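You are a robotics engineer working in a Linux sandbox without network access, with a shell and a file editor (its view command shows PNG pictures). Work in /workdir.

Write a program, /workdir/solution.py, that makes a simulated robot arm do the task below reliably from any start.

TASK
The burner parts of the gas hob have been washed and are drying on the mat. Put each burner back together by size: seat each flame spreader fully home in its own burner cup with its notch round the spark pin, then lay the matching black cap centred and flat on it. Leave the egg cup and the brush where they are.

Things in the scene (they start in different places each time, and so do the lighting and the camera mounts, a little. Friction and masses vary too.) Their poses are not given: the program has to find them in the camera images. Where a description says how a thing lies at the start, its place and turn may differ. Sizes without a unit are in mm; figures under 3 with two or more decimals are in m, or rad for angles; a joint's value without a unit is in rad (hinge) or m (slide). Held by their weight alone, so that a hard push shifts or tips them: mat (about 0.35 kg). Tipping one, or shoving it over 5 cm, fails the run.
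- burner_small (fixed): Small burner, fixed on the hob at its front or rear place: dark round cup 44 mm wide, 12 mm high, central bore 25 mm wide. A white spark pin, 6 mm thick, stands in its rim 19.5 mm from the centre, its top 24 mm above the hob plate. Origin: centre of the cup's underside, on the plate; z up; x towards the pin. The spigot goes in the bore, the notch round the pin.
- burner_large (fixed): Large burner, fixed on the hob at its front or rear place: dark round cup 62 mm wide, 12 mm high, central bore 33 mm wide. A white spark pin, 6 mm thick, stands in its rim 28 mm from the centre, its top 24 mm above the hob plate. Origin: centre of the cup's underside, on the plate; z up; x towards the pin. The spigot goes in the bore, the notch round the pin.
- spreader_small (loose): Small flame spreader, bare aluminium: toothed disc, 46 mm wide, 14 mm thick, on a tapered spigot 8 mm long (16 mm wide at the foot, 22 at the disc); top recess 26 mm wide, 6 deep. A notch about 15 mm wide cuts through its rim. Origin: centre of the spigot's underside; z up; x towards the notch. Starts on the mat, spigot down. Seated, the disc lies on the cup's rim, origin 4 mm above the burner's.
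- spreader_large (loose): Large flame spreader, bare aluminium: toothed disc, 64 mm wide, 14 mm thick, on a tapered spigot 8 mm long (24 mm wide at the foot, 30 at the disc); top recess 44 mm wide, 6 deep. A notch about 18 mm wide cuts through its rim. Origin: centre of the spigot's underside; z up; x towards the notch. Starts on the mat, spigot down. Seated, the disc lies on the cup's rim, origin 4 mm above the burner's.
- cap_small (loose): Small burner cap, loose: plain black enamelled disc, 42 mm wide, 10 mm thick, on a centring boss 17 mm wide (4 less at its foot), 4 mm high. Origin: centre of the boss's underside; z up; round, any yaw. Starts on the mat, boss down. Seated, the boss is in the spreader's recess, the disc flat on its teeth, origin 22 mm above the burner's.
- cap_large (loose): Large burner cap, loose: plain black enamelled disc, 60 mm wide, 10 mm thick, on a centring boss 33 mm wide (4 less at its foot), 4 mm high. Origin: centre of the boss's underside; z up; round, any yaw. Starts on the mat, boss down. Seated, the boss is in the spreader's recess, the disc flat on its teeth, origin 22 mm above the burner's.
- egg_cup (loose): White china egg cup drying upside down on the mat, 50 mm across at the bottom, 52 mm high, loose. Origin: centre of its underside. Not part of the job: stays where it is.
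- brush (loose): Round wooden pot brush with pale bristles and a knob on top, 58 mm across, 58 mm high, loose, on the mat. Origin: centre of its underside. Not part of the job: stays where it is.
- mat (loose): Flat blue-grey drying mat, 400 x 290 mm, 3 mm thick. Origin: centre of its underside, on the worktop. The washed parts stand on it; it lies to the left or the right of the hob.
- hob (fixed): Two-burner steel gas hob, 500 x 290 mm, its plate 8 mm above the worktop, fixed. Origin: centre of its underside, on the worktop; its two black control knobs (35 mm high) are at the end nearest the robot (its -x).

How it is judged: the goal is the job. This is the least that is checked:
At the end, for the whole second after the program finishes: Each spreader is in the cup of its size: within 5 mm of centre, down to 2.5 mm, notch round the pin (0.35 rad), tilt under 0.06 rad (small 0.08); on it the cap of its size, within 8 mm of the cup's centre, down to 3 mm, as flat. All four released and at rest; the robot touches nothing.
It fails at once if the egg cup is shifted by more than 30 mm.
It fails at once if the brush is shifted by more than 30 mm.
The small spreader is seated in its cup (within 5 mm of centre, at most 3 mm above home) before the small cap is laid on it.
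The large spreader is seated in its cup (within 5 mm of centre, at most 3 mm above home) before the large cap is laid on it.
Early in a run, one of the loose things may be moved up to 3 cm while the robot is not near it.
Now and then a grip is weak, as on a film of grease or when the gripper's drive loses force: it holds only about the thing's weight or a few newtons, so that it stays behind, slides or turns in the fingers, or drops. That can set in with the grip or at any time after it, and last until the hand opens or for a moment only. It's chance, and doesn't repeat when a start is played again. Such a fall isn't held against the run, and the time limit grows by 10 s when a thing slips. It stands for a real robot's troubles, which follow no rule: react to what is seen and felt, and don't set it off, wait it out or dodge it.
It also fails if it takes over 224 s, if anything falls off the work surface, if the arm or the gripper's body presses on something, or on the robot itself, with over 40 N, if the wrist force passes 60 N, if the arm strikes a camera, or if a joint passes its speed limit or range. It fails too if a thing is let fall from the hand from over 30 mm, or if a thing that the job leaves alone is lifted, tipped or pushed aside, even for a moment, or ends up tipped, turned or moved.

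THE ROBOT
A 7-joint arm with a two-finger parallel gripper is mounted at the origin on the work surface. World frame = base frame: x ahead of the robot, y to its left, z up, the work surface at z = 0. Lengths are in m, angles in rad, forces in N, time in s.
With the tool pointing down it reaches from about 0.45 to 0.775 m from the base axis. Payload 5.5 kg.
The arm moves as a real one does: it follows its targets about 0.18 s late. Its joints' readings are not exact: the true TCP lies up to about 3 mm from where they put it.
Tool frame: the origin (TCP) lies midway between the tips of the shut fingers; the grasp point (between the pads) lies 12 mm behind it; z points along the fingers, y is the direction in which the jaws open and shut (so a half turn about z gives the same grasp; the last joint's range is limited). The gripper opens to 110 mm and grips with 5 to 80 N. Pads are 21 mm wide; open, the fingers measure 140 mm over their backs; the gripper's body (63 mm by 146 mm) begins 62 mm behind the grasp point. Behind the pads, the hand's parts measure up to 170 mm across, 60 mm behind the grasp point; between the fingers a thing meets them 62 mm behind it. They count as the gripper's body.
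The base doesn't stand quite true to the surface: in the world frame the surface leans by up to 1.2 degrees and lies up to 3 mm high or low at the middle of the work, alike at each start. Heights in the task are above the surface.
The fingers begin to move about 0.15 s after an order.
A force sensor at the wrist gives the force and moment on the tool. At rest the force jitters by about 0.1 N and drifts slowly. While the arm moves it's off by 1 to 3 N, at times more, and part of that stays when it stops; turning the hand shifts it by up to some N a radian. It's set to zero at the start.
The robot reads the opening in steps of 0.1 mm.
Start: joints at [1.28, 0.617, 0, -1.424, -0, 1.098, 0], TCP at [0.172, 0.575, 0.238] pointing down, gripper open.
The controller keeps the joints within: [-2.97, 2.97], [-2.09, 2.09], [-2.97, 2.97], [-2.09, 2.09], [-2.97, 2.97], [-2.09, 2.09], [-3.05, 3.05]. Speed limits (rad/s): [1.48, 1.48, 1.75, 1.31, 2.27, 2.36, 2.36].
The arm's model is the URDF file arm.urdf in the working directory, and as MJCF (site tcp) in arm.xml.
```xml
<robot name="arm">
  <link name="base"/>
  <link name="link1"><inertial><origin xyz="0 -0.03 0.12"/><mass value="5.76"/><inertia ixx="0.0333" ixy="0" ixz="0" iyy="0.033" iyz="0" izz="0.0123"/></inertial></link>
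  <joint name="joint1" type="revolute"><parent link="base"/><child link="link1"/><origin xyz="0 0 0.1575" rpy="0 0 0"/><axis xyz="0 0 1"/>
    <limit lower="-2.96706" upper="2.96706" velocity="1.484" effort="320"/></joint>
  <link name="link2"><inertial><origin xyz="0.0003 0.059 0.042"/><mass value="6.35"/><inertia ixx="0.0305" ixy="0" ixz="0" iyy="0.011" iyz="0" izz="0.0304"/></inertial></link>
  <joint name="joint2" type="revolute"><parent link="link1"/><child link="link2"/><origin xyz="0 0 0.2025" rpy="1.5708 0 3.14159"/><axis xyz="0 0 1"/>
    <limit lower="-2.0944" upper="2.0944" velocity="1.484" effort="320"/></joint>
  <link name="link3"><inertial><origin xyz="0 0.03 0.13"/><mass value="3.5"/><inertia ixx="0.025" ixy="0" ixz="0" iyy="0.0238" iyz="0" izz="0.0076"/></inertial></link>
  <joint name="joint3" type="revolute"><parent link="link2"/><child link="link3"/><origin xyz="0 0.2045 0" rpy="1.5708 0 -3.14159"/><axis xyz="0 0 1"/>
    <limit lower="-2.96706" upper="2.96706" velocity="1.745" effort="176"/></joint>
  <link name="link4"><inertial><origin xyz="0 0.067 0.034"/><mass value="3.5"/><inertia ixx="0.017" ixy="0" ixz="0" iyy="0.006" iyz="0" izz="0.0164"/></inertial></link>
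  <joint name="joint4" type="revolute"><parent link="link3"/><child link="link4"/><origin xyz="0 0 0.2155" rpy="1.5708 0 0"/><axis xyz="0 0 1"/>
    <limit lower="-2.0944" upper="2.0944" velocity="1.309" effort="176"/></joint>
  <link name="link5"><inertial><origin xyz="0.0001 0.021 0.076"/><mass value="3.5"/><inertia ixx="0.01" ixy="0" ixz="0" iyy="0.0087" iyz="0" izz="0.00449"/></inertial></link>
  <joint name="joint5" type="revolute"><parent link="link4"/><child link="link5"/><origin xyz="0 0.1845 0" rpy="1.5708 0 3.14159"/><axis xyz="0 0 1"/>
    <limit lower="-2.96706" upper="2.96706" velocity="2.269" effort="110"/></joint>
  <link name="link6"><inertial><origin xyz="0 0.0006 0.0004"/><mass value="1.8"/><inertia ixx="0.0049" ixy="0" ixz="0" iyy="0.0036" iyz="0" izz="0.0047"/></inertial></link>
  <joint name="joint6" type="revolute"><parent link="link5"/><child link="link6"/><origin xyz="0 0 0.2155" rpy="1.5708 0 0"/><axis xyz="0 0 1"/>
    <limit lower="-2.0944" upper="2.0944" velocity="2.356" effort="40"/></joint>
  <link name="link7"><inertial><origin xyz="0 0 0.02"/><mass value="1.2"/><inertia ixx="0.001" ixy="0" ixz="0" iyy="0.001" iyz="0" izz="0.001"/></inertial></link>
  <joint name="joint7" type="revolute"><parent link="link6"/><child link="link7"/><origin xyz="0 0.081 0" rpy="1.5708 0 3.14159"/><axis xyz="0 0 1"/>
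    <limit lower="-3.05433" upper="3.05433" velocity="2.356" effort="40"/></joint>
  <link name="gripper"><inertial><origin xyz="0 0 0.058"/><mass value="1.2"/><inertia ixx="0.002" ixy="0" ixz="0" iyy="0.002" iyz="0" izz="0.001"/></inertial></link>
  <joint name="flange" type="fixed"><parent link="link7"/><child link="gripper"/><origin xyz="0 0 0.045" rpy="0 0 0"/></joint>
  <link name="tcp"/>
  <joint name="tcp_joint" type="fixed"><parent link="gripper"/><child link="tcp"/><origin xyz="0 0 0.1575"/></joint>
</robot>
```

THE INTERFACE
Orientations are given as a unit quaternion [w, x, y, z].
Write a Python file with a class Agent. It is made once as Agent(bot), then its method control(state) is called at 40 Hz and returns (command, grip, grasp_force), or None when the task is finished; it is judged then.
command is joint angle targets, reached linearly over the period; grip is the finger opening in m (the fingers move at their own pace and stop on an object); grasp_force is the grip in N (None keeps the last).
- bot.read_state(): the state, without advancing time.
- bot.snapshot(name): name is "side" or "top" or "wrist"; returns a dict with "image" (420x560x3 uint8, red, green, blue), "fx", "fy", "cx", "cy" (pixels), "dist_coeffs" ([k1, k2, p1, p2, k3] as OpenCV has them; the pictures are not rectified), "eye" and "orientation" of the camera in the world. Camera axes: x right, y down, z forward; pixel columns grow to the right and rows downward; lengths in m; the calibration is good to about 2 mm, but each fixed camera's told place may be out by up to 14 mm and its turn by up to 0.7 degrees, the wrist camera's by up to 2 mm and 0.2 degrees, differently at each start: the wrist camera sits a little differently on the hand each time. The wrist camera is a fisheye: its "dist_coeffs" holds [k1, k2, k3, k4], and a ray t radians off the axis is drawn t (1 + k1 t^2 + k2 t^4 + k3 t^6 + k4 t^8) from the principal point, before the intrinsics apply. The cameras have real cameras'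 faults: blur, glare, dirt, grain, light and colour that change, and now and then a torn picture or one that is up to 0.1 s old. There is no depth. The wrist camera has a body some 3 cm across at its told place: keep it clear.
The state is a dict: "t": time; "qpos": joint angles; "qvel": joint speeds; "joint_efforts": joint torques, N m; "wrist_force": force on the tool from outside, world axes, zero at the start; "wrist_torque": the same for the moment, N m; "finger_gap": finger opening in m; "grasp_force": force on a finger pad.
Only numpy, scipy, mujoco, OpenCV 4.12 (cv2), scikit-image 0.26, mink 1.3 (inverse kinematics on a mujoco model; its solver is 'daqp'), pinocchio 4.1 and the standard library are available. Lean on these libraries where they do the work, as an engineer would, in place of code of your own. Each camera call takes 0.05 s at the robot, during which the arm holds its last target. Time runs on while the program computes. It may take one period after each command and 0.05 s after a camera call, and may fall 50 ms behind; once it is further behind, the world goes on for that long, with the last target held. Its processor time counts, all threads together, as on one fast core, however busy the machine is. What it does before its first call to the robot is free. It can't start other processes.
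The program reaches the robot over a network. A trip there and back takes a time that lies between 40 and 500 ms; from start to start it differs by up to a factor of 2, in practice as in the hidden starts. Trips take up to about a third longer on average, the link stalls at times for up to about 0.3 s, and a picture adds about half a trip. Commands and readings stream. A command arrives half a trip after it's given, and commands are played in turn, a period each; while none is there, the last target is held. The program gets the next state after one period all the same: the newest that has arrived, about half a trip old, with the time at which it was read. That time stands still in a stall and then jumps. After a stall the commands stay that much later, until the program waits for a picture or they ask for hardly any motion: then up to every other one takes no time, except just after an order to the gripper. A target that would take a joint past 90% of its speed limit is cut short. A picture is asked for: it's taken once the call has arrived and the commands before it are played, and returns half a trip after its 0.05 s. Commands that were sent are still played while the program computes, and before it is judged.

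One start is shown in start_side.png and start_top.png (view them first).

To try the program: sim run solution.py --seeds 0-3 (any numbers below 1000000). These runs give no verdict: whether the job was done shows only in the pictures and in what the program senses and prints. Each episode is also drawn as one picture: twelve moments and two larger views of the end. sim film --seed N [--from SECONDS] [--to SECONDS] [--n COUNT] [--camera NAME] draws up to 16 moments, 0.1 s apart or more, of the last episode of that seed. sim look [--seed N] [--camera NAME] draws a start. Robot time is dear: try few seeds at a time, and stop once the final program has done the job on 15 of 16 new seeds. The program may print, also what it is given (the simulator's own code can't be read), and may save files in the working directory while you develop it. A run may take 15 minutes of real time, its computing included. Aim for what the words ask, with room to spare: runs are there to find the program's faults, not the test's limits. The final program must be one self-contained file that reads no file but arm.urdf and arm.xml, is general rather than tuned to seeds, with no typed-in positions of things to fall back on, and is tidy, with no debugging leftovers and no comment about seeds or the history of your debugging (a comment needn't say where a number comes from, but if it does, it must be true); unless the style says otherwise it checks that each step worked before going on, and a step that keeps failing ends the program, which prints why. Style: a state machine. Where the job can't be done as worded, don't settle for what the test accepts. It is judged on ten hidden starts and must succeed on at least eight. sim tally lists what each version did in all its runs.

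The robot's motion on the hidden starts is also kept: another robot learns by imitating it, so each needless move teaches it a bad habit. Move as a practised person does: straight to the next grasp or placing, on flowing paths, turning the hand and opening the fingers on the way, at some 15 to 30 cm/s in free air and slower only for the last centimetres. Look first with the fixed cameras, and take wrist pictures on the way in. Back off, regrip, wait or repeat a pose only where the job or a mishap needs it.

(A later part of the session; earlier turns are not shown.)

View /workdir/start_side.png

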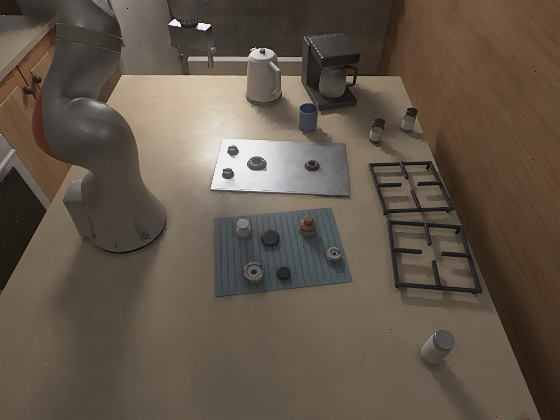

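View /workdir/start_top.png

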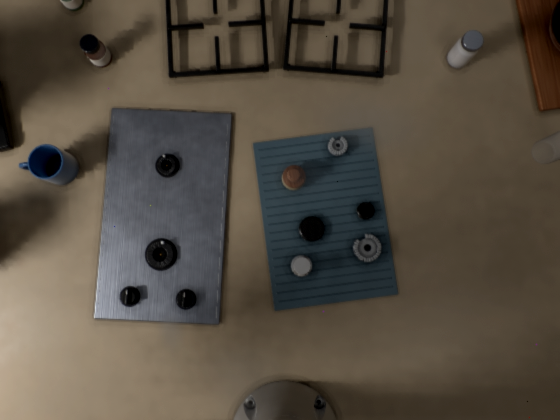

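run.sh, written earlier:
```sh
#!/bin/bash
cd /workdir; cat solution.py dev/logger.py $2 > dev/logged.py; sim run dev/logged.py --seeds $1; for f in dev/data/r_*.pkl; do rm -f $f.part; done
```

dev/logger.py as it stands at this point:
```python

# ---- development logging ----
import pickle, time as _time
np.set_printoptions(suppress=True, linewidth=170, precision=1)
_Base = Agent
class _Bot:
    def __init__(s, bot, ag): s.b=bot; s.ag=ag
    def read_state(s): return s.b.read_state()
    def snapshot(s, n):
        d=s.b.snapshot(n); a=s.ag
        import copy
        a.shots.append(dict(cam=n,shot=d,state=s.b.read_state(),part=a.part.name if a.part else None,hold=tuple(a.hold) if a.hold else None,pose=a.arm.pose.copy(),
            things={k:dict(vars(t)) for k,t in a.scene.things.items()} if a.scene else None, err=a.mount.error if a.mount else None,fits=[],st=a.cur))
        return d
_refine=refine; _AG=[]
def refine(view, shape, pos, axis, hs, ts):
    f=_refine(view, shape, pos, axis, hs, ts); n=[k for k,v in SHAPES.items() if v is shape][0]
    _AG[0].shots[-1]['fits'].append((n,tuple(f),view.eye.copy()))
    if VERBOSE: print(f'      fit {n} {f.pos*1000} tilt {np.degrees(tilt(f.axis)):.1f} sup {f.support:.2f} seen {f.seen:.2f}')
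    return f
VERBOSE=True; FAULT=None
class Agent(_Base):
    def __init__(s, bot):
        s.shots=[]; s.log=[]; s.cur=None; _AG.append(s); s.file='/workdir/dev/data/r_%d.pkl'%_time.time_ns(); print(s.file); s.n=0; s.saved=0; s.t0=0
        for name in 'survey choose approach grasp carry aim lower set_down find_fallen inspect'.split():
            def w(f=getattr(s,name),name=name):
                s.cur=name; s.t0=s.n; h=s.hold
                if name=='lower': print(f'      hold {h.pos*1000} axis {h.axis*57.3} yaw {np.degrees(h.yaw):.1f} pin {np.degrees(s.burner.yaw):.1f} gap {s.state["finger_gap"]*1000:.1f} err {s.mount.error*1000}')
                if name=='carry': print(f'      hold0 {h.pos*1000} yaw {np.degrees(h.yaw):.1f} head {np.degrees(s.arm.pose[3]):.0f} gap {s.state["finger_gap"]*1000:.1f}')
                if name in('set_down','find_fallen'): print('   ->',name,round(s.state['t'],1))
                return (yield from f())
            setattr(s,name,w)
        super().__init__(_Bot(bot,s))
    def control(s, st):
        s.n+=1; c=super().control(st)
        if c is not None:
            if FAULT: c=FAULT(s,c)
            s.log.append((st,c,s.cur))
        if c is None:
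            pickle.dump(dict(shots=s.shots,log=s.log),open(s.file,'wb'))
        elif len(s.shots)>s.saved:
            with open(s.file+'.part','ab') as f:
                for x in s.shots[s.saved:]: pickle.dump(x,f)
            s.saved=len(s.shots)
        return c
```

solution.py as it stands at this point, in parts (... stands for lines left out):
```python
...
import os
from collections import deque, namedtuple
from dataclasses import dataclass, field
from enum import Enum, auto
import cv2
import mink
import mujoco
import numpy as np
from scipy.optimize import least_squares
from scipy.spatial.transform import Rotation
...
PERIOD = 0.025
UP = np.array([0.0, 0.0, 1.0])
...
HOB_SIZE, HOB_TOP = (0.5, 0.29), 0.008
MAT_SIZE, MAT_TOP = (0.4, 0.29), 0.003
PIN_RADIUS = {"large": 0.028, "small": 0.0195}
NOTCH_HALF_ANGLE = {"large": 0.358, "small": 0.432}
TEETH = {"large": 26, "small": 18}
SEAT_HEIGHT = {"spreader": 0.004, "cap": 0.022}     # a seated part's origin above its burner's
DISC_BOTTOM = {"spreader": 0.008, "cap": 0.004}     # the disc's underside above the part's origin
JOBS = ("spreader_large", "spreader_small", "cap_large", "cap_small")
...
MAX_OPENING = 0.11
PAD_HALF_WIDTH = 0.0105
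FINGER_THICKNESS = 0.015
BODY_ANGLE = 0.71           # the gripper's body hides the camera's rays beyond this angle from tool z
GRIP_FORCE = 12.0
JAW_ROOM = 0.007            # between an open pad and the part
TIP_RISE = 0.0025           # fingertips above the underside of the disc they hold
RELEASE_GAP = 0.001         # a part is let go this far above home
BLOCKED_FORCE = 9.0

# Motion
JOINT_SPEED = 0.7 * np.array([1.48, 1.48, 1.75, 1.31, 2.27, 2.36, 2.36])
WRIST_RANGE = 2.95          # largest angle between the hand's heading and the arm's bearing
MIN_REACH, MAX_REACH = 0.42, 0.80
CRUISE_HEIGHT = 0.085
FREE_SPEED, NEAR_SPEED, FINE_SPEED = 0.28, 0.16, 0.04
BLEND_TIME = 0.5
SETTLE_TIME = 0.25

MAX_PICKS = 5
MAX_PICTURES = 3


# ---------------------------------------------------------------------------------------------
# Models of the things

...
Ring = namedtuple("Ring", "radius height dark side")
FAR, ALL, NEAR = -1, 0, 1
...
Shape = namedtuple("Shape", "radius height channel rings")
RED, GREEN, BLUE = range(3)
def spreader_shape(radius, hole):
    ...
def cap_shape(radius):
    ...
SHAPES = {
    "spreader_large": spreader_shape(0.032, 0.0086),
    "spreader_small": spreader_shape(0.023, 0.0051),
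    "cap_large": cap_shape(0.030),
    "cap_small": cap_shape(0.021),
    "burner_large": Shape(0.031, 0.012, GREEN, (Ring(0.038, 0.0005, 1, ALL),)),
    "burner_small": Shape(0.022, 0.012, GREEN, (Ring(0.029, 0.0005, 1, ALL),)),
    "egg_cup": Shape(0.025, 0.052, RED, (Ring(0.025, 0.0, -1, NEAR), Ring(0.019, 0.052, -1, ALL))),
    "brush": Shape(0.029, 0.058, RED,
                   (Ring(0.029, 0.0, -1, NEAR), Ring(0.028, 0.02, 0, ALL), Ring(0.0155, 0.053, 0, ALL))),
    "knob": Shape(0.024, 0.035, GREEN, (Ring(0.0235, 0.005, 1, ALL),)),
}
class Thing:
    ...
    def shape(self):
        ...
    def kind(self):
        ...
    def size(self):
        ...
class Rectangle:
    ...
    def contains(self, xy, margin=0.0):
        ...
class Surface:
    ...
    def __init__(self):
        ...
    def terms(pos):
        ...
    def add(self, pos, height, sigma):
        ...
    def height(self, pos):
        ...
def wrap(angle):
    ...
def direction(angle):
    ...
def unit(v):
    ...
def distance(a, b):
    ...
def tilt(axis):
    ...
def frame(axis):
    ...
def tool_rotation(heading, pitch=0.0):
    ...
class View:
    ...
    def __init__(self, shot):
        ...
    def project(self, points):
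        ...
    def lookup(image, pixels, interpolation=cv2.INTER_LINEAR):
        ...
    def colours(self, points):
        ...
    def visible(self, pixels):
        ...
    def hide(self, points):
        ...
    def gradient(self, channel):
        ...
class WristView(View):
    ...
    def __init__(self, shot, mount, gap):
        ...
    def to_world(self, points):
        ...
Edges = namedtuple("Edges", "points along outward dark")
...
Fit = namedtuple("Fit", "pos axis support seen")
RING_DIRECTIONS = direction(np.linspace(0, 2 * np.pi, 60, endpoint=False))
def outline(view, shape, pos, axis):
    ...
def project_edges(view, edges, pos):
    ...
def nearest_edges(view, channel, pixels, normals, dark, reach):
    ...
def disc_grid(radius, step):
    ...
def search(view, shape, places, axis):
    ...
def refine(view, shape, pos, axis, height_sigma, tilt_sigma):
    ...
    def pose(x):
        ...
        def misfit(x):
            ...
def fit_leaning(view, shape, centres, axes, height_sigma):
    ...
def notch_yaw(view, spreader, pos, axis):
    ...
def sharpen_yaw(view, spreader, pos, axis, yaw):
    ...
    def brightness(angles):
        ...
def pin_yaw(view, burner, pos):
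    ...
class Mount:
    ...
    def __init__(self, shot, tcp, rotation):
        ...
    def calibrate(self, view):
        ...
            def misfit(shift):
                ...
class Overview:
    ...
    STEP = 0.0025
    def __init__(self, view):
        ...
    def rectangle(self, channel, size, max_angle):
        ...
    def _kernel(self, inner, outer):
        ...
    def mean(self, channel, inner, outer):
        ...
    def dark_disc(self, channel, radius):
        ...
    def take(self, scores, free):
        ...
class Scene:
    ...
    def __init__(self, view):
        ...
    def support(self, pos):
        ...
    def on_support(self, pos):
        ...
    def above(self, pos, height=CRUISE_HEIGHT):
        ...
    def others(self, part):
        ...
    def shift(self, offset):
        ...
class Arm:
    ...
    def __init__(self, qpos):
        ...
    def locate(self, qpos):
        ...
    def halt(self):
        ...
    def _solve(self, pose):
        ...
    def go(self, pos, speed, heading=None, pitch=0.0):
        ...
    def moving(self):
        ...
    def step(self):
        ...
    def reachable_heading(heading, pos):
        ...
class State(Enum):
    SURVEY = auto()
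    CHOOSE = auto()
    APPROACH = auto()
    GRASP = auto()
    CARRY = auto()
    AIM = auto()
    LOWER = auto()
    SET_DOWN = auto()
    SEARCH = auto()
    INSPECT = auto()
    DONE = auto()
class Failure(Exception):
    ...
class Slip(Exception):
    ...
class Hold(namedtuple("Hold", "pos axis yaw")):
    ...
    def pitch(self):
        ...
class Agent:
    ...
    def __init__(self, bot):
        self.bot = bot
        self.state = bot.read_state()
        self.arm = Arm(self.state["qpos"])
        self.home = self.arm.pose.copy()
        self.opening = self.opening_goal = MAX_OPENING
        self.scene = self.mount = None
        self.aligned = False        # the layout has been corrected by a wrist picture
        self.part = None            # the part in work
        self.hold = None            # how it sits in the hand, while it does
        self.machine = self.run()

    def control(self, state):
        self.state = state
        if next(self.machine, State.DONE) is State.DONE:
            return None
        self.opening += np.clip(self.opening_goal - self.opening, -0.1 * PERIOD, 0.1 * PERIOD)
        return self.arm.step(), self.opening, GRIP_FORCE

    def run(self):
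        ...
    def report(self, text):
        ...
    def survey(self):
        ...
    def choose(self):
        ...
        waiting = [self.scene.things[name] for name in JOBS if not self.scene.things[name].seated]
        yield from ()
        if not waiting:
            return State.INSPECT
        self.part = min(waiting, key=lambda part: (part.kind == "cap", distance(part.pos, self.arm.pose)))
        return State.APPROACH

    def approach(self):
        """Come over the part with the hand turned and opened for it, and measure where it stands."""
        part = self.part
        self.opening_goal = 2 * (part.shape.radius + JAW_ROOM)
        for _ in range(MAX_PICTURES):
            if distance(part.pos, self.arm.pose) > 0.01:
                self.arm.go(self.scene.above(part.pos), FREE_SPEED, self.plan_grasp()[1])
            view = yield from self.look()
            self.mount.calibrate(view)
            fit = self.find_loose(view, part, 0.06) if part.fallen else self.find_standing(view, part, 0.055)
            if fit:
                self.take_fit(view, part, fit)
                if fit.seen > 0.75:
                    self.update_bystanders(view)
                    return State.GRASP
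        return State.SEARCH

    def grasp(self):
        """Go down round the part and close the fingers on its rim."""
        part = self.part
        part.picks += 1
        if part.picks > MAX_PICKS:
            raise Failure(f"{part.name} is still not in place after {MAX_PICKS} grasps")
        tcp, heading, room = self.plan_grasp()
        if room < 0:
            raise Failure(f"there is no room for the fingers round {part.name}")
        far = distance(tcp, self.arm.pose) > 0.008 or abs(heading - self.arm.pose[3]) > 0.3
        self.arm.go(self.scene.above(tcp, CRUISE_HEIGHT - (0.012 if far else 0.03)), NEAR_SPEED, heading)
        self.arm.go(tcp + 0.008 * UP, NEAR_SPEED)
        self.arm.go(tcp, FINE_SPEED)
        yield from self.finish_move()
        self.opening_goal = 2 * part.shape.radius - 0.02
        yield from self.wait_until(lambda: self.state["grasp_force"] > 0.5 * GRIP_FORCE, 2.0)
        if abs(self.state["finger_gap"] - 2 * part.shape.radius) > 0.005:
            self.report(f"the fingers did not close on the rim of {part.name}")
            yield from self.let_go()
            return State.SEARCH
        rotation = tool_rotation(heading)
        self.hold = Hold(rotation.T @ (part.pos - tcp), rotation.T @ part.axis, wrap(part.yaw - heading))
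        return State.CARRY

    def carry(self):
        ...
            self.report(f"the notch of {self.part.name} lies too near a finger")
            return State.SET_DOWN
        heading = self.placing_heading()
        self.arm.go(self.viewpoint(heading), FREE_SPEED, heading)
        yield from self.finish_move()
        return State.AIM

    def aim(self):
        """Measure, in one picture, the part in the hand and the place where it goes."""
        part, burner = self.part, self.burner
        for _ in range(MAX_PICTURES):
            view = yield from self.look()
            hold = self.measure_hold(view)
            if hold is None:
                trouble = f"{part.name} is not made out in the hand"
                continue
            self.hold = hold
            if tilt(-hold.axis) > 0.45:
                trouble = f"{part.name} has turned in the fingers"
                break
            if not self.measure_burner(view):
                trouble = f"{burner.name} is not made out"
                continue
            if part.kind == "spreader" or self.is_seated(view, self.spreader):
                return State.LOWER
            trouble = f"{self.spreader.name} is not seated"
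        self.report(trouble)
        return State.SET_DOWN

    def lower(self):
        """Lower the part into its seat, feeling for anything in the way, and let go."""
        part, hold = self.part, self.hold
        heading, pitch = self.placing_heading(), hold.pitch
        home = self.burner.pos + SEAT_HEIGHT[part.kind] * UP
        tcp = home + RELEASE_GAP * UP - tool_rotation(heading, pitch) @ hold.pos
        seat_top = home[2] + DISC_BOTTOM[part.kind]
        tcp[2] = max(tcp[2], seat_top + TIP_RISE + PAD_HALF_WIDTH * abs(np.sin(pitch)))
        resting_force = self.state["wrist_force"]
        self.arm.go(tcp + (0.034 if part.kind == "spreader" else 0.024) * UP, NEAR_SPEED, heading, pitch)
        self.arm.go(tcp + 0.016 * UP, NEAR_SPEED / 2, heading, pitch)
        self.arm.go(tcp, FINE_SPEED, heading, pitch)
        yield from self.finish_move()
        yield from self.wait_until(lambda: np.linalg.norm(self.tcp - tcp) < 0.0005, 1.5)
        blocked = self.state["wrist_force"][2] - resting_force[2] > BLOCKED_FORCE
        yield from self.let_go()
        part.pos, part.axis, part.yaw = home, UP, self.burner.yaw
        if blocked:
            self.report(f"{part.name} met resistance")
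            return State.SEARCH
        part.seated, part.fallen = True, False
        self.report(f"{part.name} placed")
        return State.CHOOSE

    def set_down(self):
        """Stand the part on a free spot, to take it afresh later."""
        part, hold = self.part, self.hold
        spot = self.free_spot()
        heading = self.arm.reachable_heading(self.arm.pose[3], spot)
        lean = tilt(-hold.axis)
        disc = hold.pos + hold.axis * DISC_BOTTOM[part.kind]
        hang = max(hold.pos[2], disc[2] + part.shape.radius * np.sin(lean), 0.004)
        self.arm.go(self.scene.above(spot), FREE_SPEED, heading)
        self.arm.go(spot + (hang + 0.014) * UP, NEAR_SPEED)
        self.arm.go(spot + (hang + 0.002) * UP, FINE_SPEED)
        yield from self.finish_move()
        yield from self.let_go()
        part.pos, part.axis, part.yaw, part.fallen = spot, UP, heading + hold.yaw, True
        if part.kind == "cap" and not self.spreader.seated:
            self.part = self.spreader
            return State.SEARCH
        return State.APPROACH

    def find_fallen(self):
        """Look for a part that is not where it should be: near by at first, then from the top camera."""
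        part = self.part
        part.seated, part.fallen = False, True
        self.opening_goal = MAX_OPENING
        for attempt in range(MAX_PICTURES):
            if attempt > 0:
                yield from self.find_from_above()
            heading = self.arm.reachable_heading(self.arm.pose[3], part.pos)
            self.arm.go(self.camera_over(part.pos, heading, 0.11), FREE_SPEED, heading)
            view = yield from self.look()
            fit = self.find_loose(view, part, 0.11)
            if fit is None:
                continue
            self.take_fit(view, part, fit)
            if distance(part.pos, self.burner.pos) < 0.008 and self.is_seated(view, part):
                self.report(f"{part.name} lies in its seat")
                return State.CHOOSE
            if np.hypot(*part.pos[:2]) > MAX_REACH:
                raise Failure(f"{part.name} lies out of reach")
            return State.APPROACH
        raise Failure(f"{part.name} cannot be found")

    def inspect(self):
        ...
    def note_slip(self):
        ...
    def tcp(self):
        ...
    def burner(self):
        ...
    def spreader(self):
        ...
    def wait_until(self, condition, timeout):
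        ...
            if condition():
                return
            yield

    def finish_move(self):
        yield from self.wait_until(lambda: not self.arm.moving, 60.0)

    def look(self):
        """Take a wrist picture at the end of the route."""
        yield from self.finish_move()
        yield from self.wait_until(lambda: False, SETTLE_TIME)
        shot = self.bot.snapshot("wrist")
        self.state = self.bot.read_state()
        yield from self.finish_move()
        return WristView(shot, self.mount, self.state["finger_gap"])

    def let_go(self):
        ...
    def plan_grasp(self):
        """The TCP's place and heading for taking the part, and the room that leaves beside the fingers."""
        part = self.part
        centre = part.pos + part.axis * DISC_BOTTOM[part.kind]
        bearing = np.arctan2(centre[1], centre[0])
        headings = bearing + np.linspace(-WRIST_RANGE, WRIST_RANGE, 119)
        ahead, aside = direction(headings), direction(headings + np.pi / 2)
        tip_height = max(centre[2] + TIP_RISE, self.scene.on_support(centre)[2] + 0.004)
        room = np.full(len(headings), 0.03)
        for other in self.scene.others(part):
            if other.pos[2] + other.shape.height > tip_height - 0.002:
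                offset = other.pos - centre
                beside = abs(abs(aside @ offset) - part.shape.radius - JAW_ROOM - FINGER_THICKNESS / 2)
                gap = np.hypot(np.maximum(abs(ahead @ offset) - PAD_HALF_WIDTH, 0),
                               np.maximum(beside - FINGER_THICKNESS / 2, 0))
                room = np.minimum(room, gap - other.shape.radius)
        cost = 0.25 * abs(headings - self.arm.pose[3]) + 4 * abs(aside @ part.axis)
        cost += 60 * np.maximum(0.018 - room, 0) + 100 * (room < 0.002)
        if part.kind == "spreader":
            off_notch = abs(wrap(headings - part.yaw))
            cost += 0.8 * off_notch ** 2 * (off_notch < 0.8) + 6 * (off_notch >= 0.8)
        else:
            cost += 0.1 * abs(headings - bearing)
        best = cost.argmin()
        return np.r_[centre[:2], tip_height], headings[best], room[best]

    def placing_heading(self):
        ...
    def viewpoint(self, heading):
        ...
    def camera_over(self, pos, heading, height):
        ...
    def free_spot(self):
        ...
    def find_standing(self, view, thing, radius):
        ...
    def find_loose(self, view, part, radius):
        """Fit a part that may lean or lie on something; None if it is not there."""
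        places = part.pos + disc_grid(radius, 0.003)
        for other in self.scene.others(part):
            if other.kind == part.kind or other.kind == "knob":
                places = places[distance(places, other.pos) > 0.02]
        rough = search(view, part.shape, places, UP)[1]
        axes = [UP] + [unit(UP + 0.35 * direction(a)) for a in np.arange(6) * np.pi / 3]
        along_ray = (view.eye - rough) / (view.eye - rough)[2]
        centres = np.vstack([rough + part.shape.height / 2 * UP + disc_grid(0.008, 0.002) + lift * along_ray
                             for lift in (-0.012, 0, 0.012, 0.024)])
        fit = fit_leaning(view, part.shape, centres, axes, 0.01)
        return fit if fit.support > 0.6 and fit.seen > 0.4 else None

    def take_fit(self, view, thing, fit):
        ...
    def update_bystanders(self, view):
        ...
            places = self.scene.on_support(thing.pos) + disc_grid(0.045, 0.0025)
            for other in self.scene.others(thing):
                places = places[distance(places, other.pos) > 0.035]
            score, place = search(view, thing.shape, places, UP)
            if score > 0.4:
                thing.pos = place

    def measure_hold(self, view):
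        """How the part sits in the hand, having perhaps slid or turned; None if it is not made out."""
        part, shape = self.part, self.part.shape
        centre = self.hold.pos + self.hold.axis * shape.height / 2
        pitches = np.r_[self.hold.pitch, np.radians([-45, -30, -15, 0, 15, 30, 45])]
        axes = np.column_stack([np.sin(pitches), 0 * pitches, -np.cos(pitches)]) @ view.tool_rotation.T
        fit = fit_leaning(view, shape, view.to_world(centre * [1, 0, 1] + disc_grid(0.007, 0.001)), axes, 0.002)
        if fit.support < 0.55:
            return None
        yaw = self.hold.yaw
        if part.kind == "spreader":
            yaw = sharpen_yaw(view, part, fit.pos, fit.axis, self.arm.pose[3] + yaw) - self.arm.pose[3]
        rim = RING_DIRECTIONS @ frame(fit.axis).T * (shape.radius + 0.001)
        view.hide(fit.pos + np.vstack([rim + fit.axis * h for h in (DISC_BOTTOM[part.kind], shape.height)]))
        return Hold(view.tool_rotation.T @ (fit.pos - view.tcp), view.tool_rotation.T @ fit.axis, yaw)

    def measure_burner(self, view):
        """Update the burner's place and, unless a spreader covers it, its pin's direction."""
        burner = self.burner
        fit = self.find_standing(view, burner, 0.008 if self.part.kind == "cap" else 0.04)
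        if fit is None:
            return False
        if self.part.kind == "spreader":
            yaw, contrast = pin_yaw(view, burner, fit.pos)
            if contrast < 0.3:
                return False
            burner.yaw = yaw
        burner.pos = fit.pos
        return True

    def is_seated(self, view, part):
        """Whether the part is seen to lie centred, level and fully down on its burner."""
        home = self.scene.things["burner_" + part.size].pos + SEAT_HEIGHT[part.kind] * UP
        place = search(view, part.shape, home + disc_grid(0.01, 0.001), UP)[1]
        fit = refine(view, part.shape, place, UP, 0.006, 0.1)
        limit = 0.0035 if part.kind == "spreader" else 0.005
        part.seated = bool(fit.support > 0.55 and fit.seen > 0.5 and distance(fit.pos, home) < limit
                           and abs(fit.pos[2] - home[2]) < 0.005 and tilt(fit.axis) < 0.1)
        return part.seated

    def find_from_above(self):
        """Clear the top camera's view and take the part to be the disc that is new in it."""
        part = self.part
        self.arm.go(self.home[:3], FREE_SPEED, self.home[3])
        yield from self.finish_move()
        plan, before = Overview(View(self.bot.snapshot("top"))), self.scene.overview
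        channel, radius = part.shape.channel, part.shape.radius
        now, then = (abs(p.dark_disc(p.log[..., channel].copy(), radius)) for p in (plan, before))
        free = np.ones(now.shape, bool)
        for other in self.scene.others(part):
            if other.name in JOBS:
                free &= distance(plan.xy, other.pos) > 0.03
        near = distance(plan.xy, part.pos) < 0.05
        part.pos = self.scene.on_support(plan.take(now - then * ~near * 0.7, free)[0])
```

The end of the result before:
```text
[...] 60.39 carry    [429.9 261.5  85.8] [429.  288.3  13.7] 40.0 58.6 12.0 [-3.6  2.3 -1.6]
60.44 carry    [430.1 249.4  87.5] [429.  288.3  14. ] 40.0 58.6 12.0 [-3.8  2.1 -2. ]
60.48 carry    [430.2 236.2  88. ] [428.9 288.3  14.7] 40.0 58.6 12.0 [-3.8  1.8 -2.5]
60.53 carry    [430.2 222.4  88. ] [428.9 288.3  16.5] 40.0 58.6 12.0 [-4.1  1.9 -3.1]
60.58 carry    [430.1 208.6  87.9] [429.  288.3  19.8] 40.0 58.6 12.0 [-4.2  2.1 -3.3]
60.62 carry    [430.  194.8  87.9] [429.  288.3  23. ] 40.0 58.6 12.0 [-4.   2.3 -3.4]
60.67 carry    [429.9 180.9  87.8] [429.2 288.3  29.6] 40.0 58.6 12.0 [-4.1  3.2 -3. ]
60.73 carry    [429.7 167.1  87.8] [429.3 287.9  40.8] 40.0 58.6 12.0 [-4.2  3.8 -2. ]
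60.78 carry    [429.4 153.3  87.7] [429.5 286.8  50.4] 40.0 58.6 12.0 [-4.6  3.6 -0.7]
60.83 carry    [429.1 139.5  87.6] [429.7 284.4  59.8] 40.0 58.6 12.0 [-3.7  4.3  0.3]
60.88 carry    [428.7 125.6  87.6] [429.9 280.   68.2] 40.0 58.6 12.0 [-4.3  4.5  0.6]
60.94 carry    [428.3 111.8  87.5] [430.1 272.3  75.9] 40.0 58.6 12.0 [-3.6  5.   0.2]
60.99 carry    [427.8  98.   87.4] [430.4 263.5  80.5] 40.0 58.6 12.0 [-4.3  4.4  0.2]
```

```bash
cd /workdir; python - <<'E'
s=open('solution.py').read()
def rep(a,b,n=1):
    global s
    assert a in s,a
    s=s.replace(a,b,n)
def between(a,b,new):
    global s
    i=s.index(a); j=s.index(b,i); s=s[:i]+new+s[j:]
rep("RELEASE_GAP = 0.001  ","RELEASE_GAP = 0.0015 ")
between("    def approach(self):","    def grasp(self):",'''    def approach(self):
        """Come over the part with the hand turned and opened for it, and measure where it stands."""
        part = self.part
        for attempt in range(MAX_PICTURES):
            heading = self.plan_grasp()[1]
            self.arm.go(self.scene.above(part.pos - attempt * SIDESTEP * direction(heading)), FREE_SPEED, heading)
            yield from self.open_on_the_way(2 * (part.shape.radius + JAW_ROOM))
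            view = yield from self.look()
            self.mount.calibrate(view)
            fit = self.find_loose(view, part, 0.04) if part.fallen else self.find_standing(view, part, 0.055)
            if fit:
                self.take_fit(view, part, fit)
                if fit.seen > 0.75:
                    self.update_bystanders(view)
                    return State.GRASP
        return State.SEARCH

''')
rep("MAX_PICKS = 5","SIDESTEP = 0.015            # a picture is retaken this far aside, in case of glare or dirt\nMAX_PICKS = 5")
between("    def aim(self):","    def set_down(self):",'''    def aim(self):
        """Measure, in one picture, the part in the hand and the place where it goes."""
        part = self.part
        for attempt in range(MAX_PICTURES):
            if attempt > 0:
                self.arm.go(self.arm.pose[:3] + SIDESTEP * unit(self.arm.pose[:3] - self.burner.pos), NEAR_SPEED)
            view = yield from self.look()
            measured = self.measure_hold(view)
            if tilt(-self.hold.axis) > MAX_PITCH:
                self.report(f"{part.name} has turned in the fingers")
                return State.SET_DOWN
            ready = self.measure_burner(view) if part.kind == "spreader" else self.is_seated(view, self.spreader)
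            if ready and (measured or attempt > 0):
                return State.LOWER
        if part.kind == "spreader":
            self.report(f"{self.burner.name} is not made out")
        else:
            self.report(f"{self.spreader.name} is not seated")
        return State.SET_DOWN

    def lower(self):
        """Lower the part into its seat, feeling for anything in the way, and let go."""
        part, hold = self.part, self.hold
        heading, pitch = self.placing_heading(), hold.pitch
        home = self.burner.pos + SEAT_HEIGHT[part.kind] * UP
        tcp = home - tool_rotation(heading, pitch) @ hold.pos
        seat_top = home[2] + DISC_BOTTOM[part.kind]
        tcp[2] = max(tcp[2], seat_top + TIP_RISE + PAD_HALF_WIDTH * abs(np.sin(pitch))) + RELEASE_GAP
        self.arm.go(tcp + (0.034 if part.kind == "spreader" else 0.024) * UP, NEAR_SPEED, heading, pitch)
        self.arm.go(tcp + 0.016 * UP, NEAR_SPEED / 2, heading, pitch)
        self.arm.go(tcp, FINE_SPEED, heading, pitch)
        self.felt.clear()
        yield from self.finish_move()
        yield from self.wait_until(lambda: False, 0.1)
        yield from self.let_go()
        part.pos, part.axis, part.yaw = home, UP, self.burner.yaw
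        if any(force > self.felt[0][1] + BLOCKED_FORCE and height > tcp[2] + 0.0035 for height, force in self.felt):
            self.report(f"{part.name} met resistance above its seat")
            return State.SEARCH
        part.seated, part.fallen = True, False
        self.report(f"{part.name} placed")
        return State.CHOOSE

''')
rep("BLOCKED_FORCE = 9.0","BLOCKED_FORCE = 6.0\nMAX_PITCH = 0.45            # a part turned further than this in the fingers is set down and taken afresh")
rep('''        self.machine = self.run()
''','''        self.felt = deque(maxlen=400)       # recent (TCP height, upward force) readings
        self.machine = self.run()
''')
rep('''        self.state = state
''','''        self.state = state
        self.felt.append((self.tcp[2], state["wrist_force"][2]))
''')
between("        self.opening_goal = MAX_OPENING\n        for attempt","            if np.hypot(*part.pos[:2]) > MAX_REACH",'''        for attempt in range(MAX_PICTURES):
            if attempt > 0:
                yield from self.find_from_above()
            heading = self.arm.reachable_heading(self.arm.pose[3], part.pos)
            self.arm.go(self.camera_over(part.pos, heading, 0.11), FREE_SPEED, heading)
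            yield from self.open_on_the_way(MAX_OPENING)
            view = yield from self.look()
            if distance(part.pos, self.burner.pos) < 0.12 and self.is_seated(view, part):
                self.report(f"{part.name} lies in its seat")
                return State.CHOOSE
            fit = self.find_loose(view, part, 0.11)
            if fit is None:
                continue
            self.take_fit(view, part, fit)
''')
rep('''    def look(self):''','''    def open_on_the_way(self, opening):
        """Set the fingers for what comes next, once they have risen clear of what was let go."""
        yield from self.wait_until(lambda: self.tcp[2] > self.scene.above(self.tcp)[2] - 0.025, 3.0)
        self.opening_goal = opening

    def look(self):''')
between("        for other in self.scene.others(part):\n            if other.kind == part.kind","        rough = search",'''        for other in self.scene.others(part):
            if other.name not in (self.burner.name, self.spreader.name):
                places = places[distance(places, other.pos) > 0.015]
''')
rep('''        return fit if fit.support > 0.6 and fit.seen > 0.4 else None''','''        height = fit.pos[2] - self.scene.on_support(fit.pos)[2]
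        return fit if fit.support > 0.6 and fit.seen > 0.4 and -0.012 < height < 0.036 else None''')
between("    def measure_hold(self, view):","    def find_from_above",'''    def measure_hold(self, view):
        """Update how the part sits in the hand, where it may have slid or turned. False if it is not made out."""
        part, shape, hold = self.part, self.part.shape, self.hold
        centre = hold.pos + hold.axis * shape.height / 2
        pitches = np.r_[hold.pitch, np.radians([-45, -30, -15, 0, 15, 30, 45])]
        axes = np.column_stack([np.sin(pitches), 0 * pitches, -np.cos(pitches)]) @ view.tool_rotation.T
        fit = fit_leaning(view, shape, view.to_world(centre * [1, 0, 1] + disc_grid(0.007, 0.001)), axes, 0.002)
        measured = fit.support > 0.5
        if measured:
            heading, yaw = self.arm.pose[3], hold.yaw
            if part.kind == "spreader":
                yaw = sharpen_yaw(view, part, fit.pos, fit.axis, heading + yaw) - heading
            self.hold = hold = Hold(view.tool_rotation.T @ (fit.pos - view.tcp), view.tool_rotation.T @ fit.axis, yaw)
        rim = hold.pos + RING_DIRECTIONS @ frame(hold.axis).T * (shape.radius + 0.001)
        view.hide(view.to_world(np.vstack([rim + hold.axis * h for h in (DISC_BOTTOM[part.kind], shape.height)])))
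        return measured

    def measure_burner(self, view):
        """Update the empty burner's place and its pin's direction. False if they are not made out."""
        fit = self.find_standing(view, self.burner, 0.04)
        if fit is None:
            return False
        self.burner.pos = fit.pos
        yaw, contrast = pin_yaw(view, self.burner, fit.pos)
        if contrast > 0.3:
            self.burner.yaw = yaw
        return contrast > 0.3 and fit.seen > 0.7

    def is_seated(self, view, part):
        """Whether the part is seen to lie centred, level and fully down on its burner."""
        home = self.scene.things["burner_" + part.size].pos + SEAT_HEIGHT[part.kind] * UP
        place = search(view, part.shape, home + disc_grid(0.01, 0.001), UP)[1]
        fit = refine(view, part.shape, place, UP, 0.006, 0.1)
        limit = 0.0035 if part.kind == "spreader" else 0.005
        part.seated = bool(fit.support > 0.55 and fit.seen > 0.5 and distance(fit.pos, home) < limit
                           and abs(fit.pos[2] - home[2]) < 0.005 and tilt(fit.axis) < 0.1)
        if part.seated:
            part.pos, part.axis = home, UP
        return part.seated

''')
open('solution.py','w').write(s)
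l=open('dev/logger.py').read()
l=l.replace("    if VERBOSE: print","    if VERBOSE and not _Q: print")
l=l.replace("VERBOSE=True;",'''_Q=[]; _fl=fit_leaning
def fit_leaning(view,shape,*a):
    _Q.append(1); k=len(_AG[0].shots[-1]['fits']); f=_fl(view,shape,*a); _Q.pop(); F=_AG[0].shots[-1]['fits']; n=F[-1][0]; al=[(round(float(x[1][2]),2),round(np.degrees(tilt(x[1][1])))) for x in F[k:]]; F[k:]=[(n,tuple(f),view.eye.copy())]
    print(f'      lean {n} {f.pos*1000} tilt {np.degrees(tilt(f.axis)):.1f} sup {f.support:.2f} seen {f.seen:.2f}',al); return f
VERBOSE=True;''')
open('dev/logger.py','w').write(l)
E
mv dev/data/r_* dev/old/;  dev/run.sh 2-5
```

```text
seed 2: ran (46.38 s, 1.15 s of it while the program computed)
  peaks (forces smoothed over 0.04 s; joint_speed as a share of its limit): {'wrist_N': 3.3, 'joint_speed': 0.69}
  printed:
    /workdir/dev/data/r_1799219287077817326.pkl
          fit spreader_small [ 485.3 -301.8    2.2] tilt 0.0 sup 0.81 seen 1.00
          hold0 [-0.  -0.  10.5] yaw 21.9 head 137 gap 46.0
          lean spreader_small [680.5  77.6  74.3] tilt 0.1 sup 0.70 seen 0.93 [(0.7, 0), (0.69, 1), (0.69, 1), (0.53, 22)]
          fit burner_small [705.5  76.9   6.4] tilt 0.1 sup 0.98 seen 1.00
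          hold [ 0.5 -0.  10.6] axis [ -0.1   0.  -57.3] yaw 21.9 pin -6.0 gap 46.0 err [-3.  -0.7 -1. ]
      13.8 s  spreader_small placed
          fit spreader_large [ 643.5 -308.7   -0.2] tilt 0.1 sup 0.82 seen 1.00
          hold0 [ 0.  -0.  10.5] yaw -9.5 head -146 gap 64.8
          lean spreader_large [502.9  28.9  75.7] tilt 0.5 sup 0.69 seen 0.89 [(0.69, 1), (0.68, 2), (0.68, 2), (0.54, 49)]
          fit burner_large [496.1  88.7  10.4] tilt 0.1 sup 0.94 seen 0.95
          hold [-0.8 -0.   9.9] axis [  0.3   0.4 -57.3] yaw -10.6 pin 24.0 gap 64.7 err [-3.  -0.7 -0.9]
      24.3 s  spreader_large placed
          fit cap_small [ 532.9 -158.6    3.2] tilt 0.0 sup 0.93 seen 1.00
          hold0 [0.  0.  6.5] yaw -35.0 head 35 gap 40.8
          lean cap_small [690.7  62.1  78. ] tilt 0.2 sup 0.90 seen 0.75 [(0.9, 0), (0.89, 2), (0.89, 2), (0.85, 5)]
          fit spreader_small [705.8  78.9  11.4] tilt 3.4 sup 0.82 seen 0.97
          hold [-0.6  0.1  5.5] axis [ -0.1  -0.1 -57.3] yaw -35.0 pin -6.0 gap 40.6 err [-3.  -0.7 -0.9]
      33.4 s  cap_small placed
          fit cap_large [ 421.1 -195.8    6. ] tilt 0.1 sup 0.88 seen 1.00
          hold0 [-0.   0.   6.5] yaw -35.2 head 35 gap 58.2
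          lean cap_large [481.   42.1  80.9] tilt 0.2 sup 0.76 seen 0.77 [(0.76, 0), (0.76, 1), (0.76, 1), (0.57, 12)]
          fit spreader_large [495.2  88.6  13.4] tilt 2.2 sup 0.85 seen 1.00
          hold [-0.2 -0.1  6.5] axis [ -0.2  -0.1 -57.3] yaw -35.2 pin 24.0 gap 58.2 err [-3.  -0.7 -0.9]
      43.1 s  cap_large placed
          fit cap_large [495.8  89.   32.9] tilt 1.6 sup 0.72 seen 0.75
          fit cap_small [704.1  76.3  28.1] tilt 0.2 sup 0.89 seen 1.00
      44.9 s  both burners are assembled
seed 3: ran (61.58 s, 1.24 s of it while the program computed)
  peaks (forces smoothed over 0.04 s; joint_speed as a share of its limit): {'wrist_N': 25.01, 'joint_speed': 0.7}
  printed:
    /workdir/dev/data/r_1799219286991397991.pkl
          fit spreader_small [380.4 198.2   6.9] tilt 0.2 sup 0.81 seen 1.00
          hold0 [ 0.  -0.  10.5] yaw -7.3 head -64 gap 46.2
          lean spreader_small [ 374.  -194.    76.1] tilt 0.6 sup 0.63 seen 0.92 [(0.63, 1), (0.65, 2), (0.66, 2), (0.58, 7)]
          fit burner_small [ 396.9 -199.3    9.8] tilt 0.1 sup 0.98 seen 0.90
          hold [-0.3 -0.1 10.3] axis [ -0.4   0.5 -57.3] yaw -8.0 pin -4.0 gap 46.2 err [-1.6 -0.9  0.2]
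      13.1 s  spreader_small placed
          fit spreader_large [646.7 174.1   2.1] tilt 0.1 sup 0.83 seen 1.00
          hold0 [ 0.  -0.  10.5] yaw -8.5 head -100 gap 64.7
          lean spreader_large [ 574.4 -152.3   73.2] tilt 0.1 sup 0.70 seen 0.90 [(0.7, 0), (0.7, 0), (0.69, 0), (0.51, 46)]
          fit burner_large [ 606.5 -198.2    5.6] tilt 0.1 sup 0.98 seen 0.92
          hold [ 0.2 -0.  10.4] axis [ -0.1   0.1 -57.3] yaw -13.1 pin -11.0 gap 63.9 err [-1.6 -0.9  0.1]
      24.6 s  spreader_large met resistance above its seat
       -> find_fallen 24.6
          fit spreader_large [ 606.3 -198.4   10.2] tilt 0.7 sup 0.84 seen 1.00
      27.1 s  spreader_large lies in its seat
          fit cap_small [549.9 258.1   4.1] tilt 0.0 sup 0.82 seen 1.00
          hold0 [ 0.  -0.   6.5] yaw -2.2 head 2 gap 41.1
          lean cap_small [ 378.7 -183.4   81.8] tilt 0.3 sup 0.88 seen 0.75 [(0.88, 0), (0.89, 3), (0.9, 3), (0.89, 5)]
          fit spreader_small [ 397.4 -198.1   16. ] tilt 2.0 sup 0.81 seen 0.96
          hold [-1.4 -0.   4.9] axis [ -0.3   0.  -57.3] yaw -2.2 pin -4.0 gap 40.8 err [-1.6 -0.9 -0. ]
      38.3 s  cap_small placed
          fit cap_large [637.9 304.1   4.6] tilt 0.0 sup 0.86 seen 1.00
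          hold0 [-0.  -0.   6.5] yaw -2.6 head 3 gap 58.5
      45.2 s  cap_large slipped from the fingers
       -> find_fallen 45.2
          lean cap_large [636.7 295.8   6.5] tilt 0.0 sup 0.87 seen 1.00 [(0.87, 0), (0.77, 28), (0.85, 3), (0.8, 22)]
          lean cap_large [636.8 295.7   4.5] tilt 0.0 sup 0.89 seen 1.00 [(0.89, 0), (0.89, 1), (0.84, 11), (0.83, 6)]
          hold0 [-0.   0.   6.5] yaw -2.0 head 2 gap 58.2
          lean cap_large [ 572.7 -152.4   76.8] tilt 0.3 sup 0.89 seen 0.78 [(0.89, 0), (0.91, 2), (0.93, 2), (0.94, 3)]
          fit spreader_large [ 606.  -197.1   11.5] tilt 2.4 sup 0.80 seen 1.00
          hold [-1.2  0.1  6. ] axis [ -0.3   0.  -57.3] yaw -2.0 pin -11.0 gap 58.2 err [-1.6 -0.9  0.1]
      57.5 s  cap_large placed
          fit cap_large [ 604.7 -198.2   28.9] tilt 0.5 sup 0.86 seen 1.00
          fit cap_small [ 395.4 -198.5   31.4] tilt 0.5 sup 0.82 seen 1.00
      59.9 s  both burners are assembled
seed 4: ran (53.27 s, 1.08 s of it while the program computed)
  peaks (forces smoothed over 0.04 s; joint_speed as a share of its limit): {'wrist_N': 3.25, 'joint_speed': 0.52}
  printed:
    /workdir/dev/data/r_1799219287002997000.pkl
          fit spreader_small [ 370.2 -241.9    4.9] tilt 0.1 sup 0.77 seen 1.00
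          hold0 [ 0.   0.  10.5] yaw -9.5 head 38 gap 46.3
          lean spreader_small [631.6 179.8  73.9] tilt 0.3 sup 0.68 seen 0.92 [(0.68, 0), (0.68, 2), (0.67, 2), (0.56, 25)]
          fit burner_small [652.5 208.3   7.7] tilt 0.1 sup 0.98 seen 1.00
          hold [ 0.4 -0.1 10.8] axis [ -0.3   0.1 -57.3] yaw -9.5 pin -7.0 gap 46.2 err [-1.2 -1.  -2.2]
      14.7 s  spreader_small placed
          fit spreader_large [ 600.5 -193.3    1.5] tilt 0.1 sup 0.82 seen 1.00
          hold0 [ 0.   0.  10.5] yaw 2.4 head 5 gap 64.0
          lean spreader_large [440.9 153.6  77. ] tilt 0.5 sup 0.67 seen 0.92 [(0.67, 1), (0.68, 1), (0.67, 2), (0.55, 52)]
          fit burner_large [442.7 219.8  11.9] tilt 0.2 sup 0.96 seen 1.00
          hold [-0.2  0.  10.3] axis [ -0.5  -0.2 -57.3] yaw 1.9 pin 24.0 gap 64.0 err [-1.2 -0.9 -2.2]
      25.9 s  spreader_large placed
          fit cap_small [ 512.4 -285.3    2.7] tilt 0.0 sup 0.89 seen 1.00
          hold0 [0.  0.  6.5] yaw -5.3 head 5 gap 40.6
          lean cap_small [637.9 186.3  79.6] tilt 0.2 sup 0.89 seen 0.77 [(0.89, 0), (0.9, 2), (0.9, 2), (0.89, 4)]
          fit spreader_small [651.9 209.2  11.1] tilt 2.8 sup 0.79 seen 0.97
          hold [-0.9  0.   5.2] axis [ -0.2   0.  -57.3] yaw -5.3 pin -7.0 gap 40.6 err [-1.3 -0.9 -2.3]
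      37.6 s  cap_small placed
          fit cap_large [ 575.6 -337.8    2.1] tilt 0.0 sup 0.92 seen 1.00
          hold0 [ 0.  -0.   6.5] yaw -4.0 head 4 gap 58.5
          lean cap_large [418.6 169.1  82.5] tilt 0.1 sup 0.70 seen 0.78 [(0.7, 0), (0.82, 3), (0.73, 1), (0.72, 1)]
          fit spreader_large [441.9 220.5  14.7] tilt 1.9 sup 0.83 seen 1.00
          hold [-0.7  0.   6.1] axis [ -0.1  -0.1 -57.3] yaw -4.0 pin 24.0 gap 58.3 err [-1.4 -0.9 -2.3]
      49.6 s  cap_large placed
          fit cap_large [442.1 220.2  34.7] tilt 1.1 sup 0.77 seen 1.00
          fit cap_small [650.7 208.3  28.8] tilt 3.2 sup 0.89 seen 1.00
      51.6 s  both burners are assembled
seed 5: ran (49.73 s, 1.06 s of it while the program computed)
  peaks (forces smoothed over 0.04 s; joint_speed as a share of its limit): {'wrist_N': 3.18, 'joint_speed': 0.69}
  printed:
    /workdir/dev/data/r_1799219287036261438.pkl
          fit spreader_small [489.2 291.6   4.7] tilt 0.0 sup 0.81 seen 1.00
          hold0 [ 0.   0.  10.5] yaw 7.0 head 171 gap 46.3
          lean spreader_small [ 451.7 -157.3   74.9] tilt 0.3 sup 0.67 seen 0.93 [(0.67, 0), (0.67, 1), (0.67, 1), (0.54, 23)]
          fit burner_small [ 475.2 -178.6    8.6] tilt 0.0 sup 0.98 seen 1.00
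          hold [ 0.2 -0.1 10.2] axis [ -0.1   0.3 -57.3] yaw 7.0 pin -6.0 gap 46.2 err [-0.3 -0.5 -1.7]
      13.2 s  spreader_small placed
          fit spreader_large [487.6 120.8   4.3] tilt 0.0 sup 0.85 seen 1.00
          hold0 [-0.  -0.  10.5] yaw 9.5 head 160 gap 64.8
          lean spreader_large [ 637.1 -155.1   74.3] tilt 0.2 sup 0.67 seen 0.94 [(0.67, 0), (0.67, 0), (0.67, 0), (0.53, 46)]
          fit burner_large [ 684.9 -185.1    4.4] tilt 0.0 sup 0.98 seen 1.00
          hold [ 0.4 -0.1 10.8] axis [  0.1  -0.1 -57.3] yaw 9.5 pin -8.0 gap 64.8 err [-0.3 -0.5 -1.8]
      24.7 s  spreader_large placed
          fit cap_large [576.2  84.8   4.5] tilt 0.0 sup 0.90 seen 1.00
          hold0 [-0.  -0.   6.5] yaw 17.4 head -17 gap 59.1
          lean cap_large [ 655.  -143.8   75.4] tilt 0.3 sup 0.84 seen 0.75 [(0.84, 0), (0.88, 2), (0.86, 2), (0.7, 55)]
          fit spreader_large [ 685.6 -184.     9.9] tilt 2.3 sup 0.82 seen 0.99
          hold [-0.6  0.   6.2] axis [ -0.2   0.1 -57.3] yaw 17.4 pin -8.0 gap 58.5 err [-0.3 -0.5 -1.7]
      34.7 s  cap_large placed
          fit cap_small [400.3 261.2   7.6] tilt 0.0 sup 0.96 seen 1.00
          hold0 [0.  0.  6.5] yaw 15.6 head -16 gap 40.6
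          lean cap_small [ 461.  -157.8   80.2] tilt 0.2 sup 0.90 seen 0.75 [(0.9, 0), (0.93, 3), (0.93, 3), (0.85, 53)]
          fit spreader_small [ 475.  -178.    12.9] tilt 2.3 sup 0.78 seen 0.96
          hold [-1.  -0.   5.3] axis [ -0.2   0.1 -57.3] yaw 15.6 pin -6.0 gap 40.6 err [-0.2 -0.5 -1.8]
      46.1 s  cap_small placed
          fit cap_large [ 683.7 -184.7   27.6] tilt 3.8 sup 0.88 seen 1.00
          fit cap_small [ 473.7 -177.4   30.1] tilt 2.2 sup 0.78 seen 0.88
      48.0 s  both burners are assembled
seed 2 drawn, picture: /workdir/pics/film_14_2.png
seed 3 drawn, picture: /workdir/pics/film_14_3.png
seed 4 drawn, picture: /workdir/pics/film_14_4.png
seed 5 drawn, picture: /workdir/pics/film_14_5.png
4 run
```

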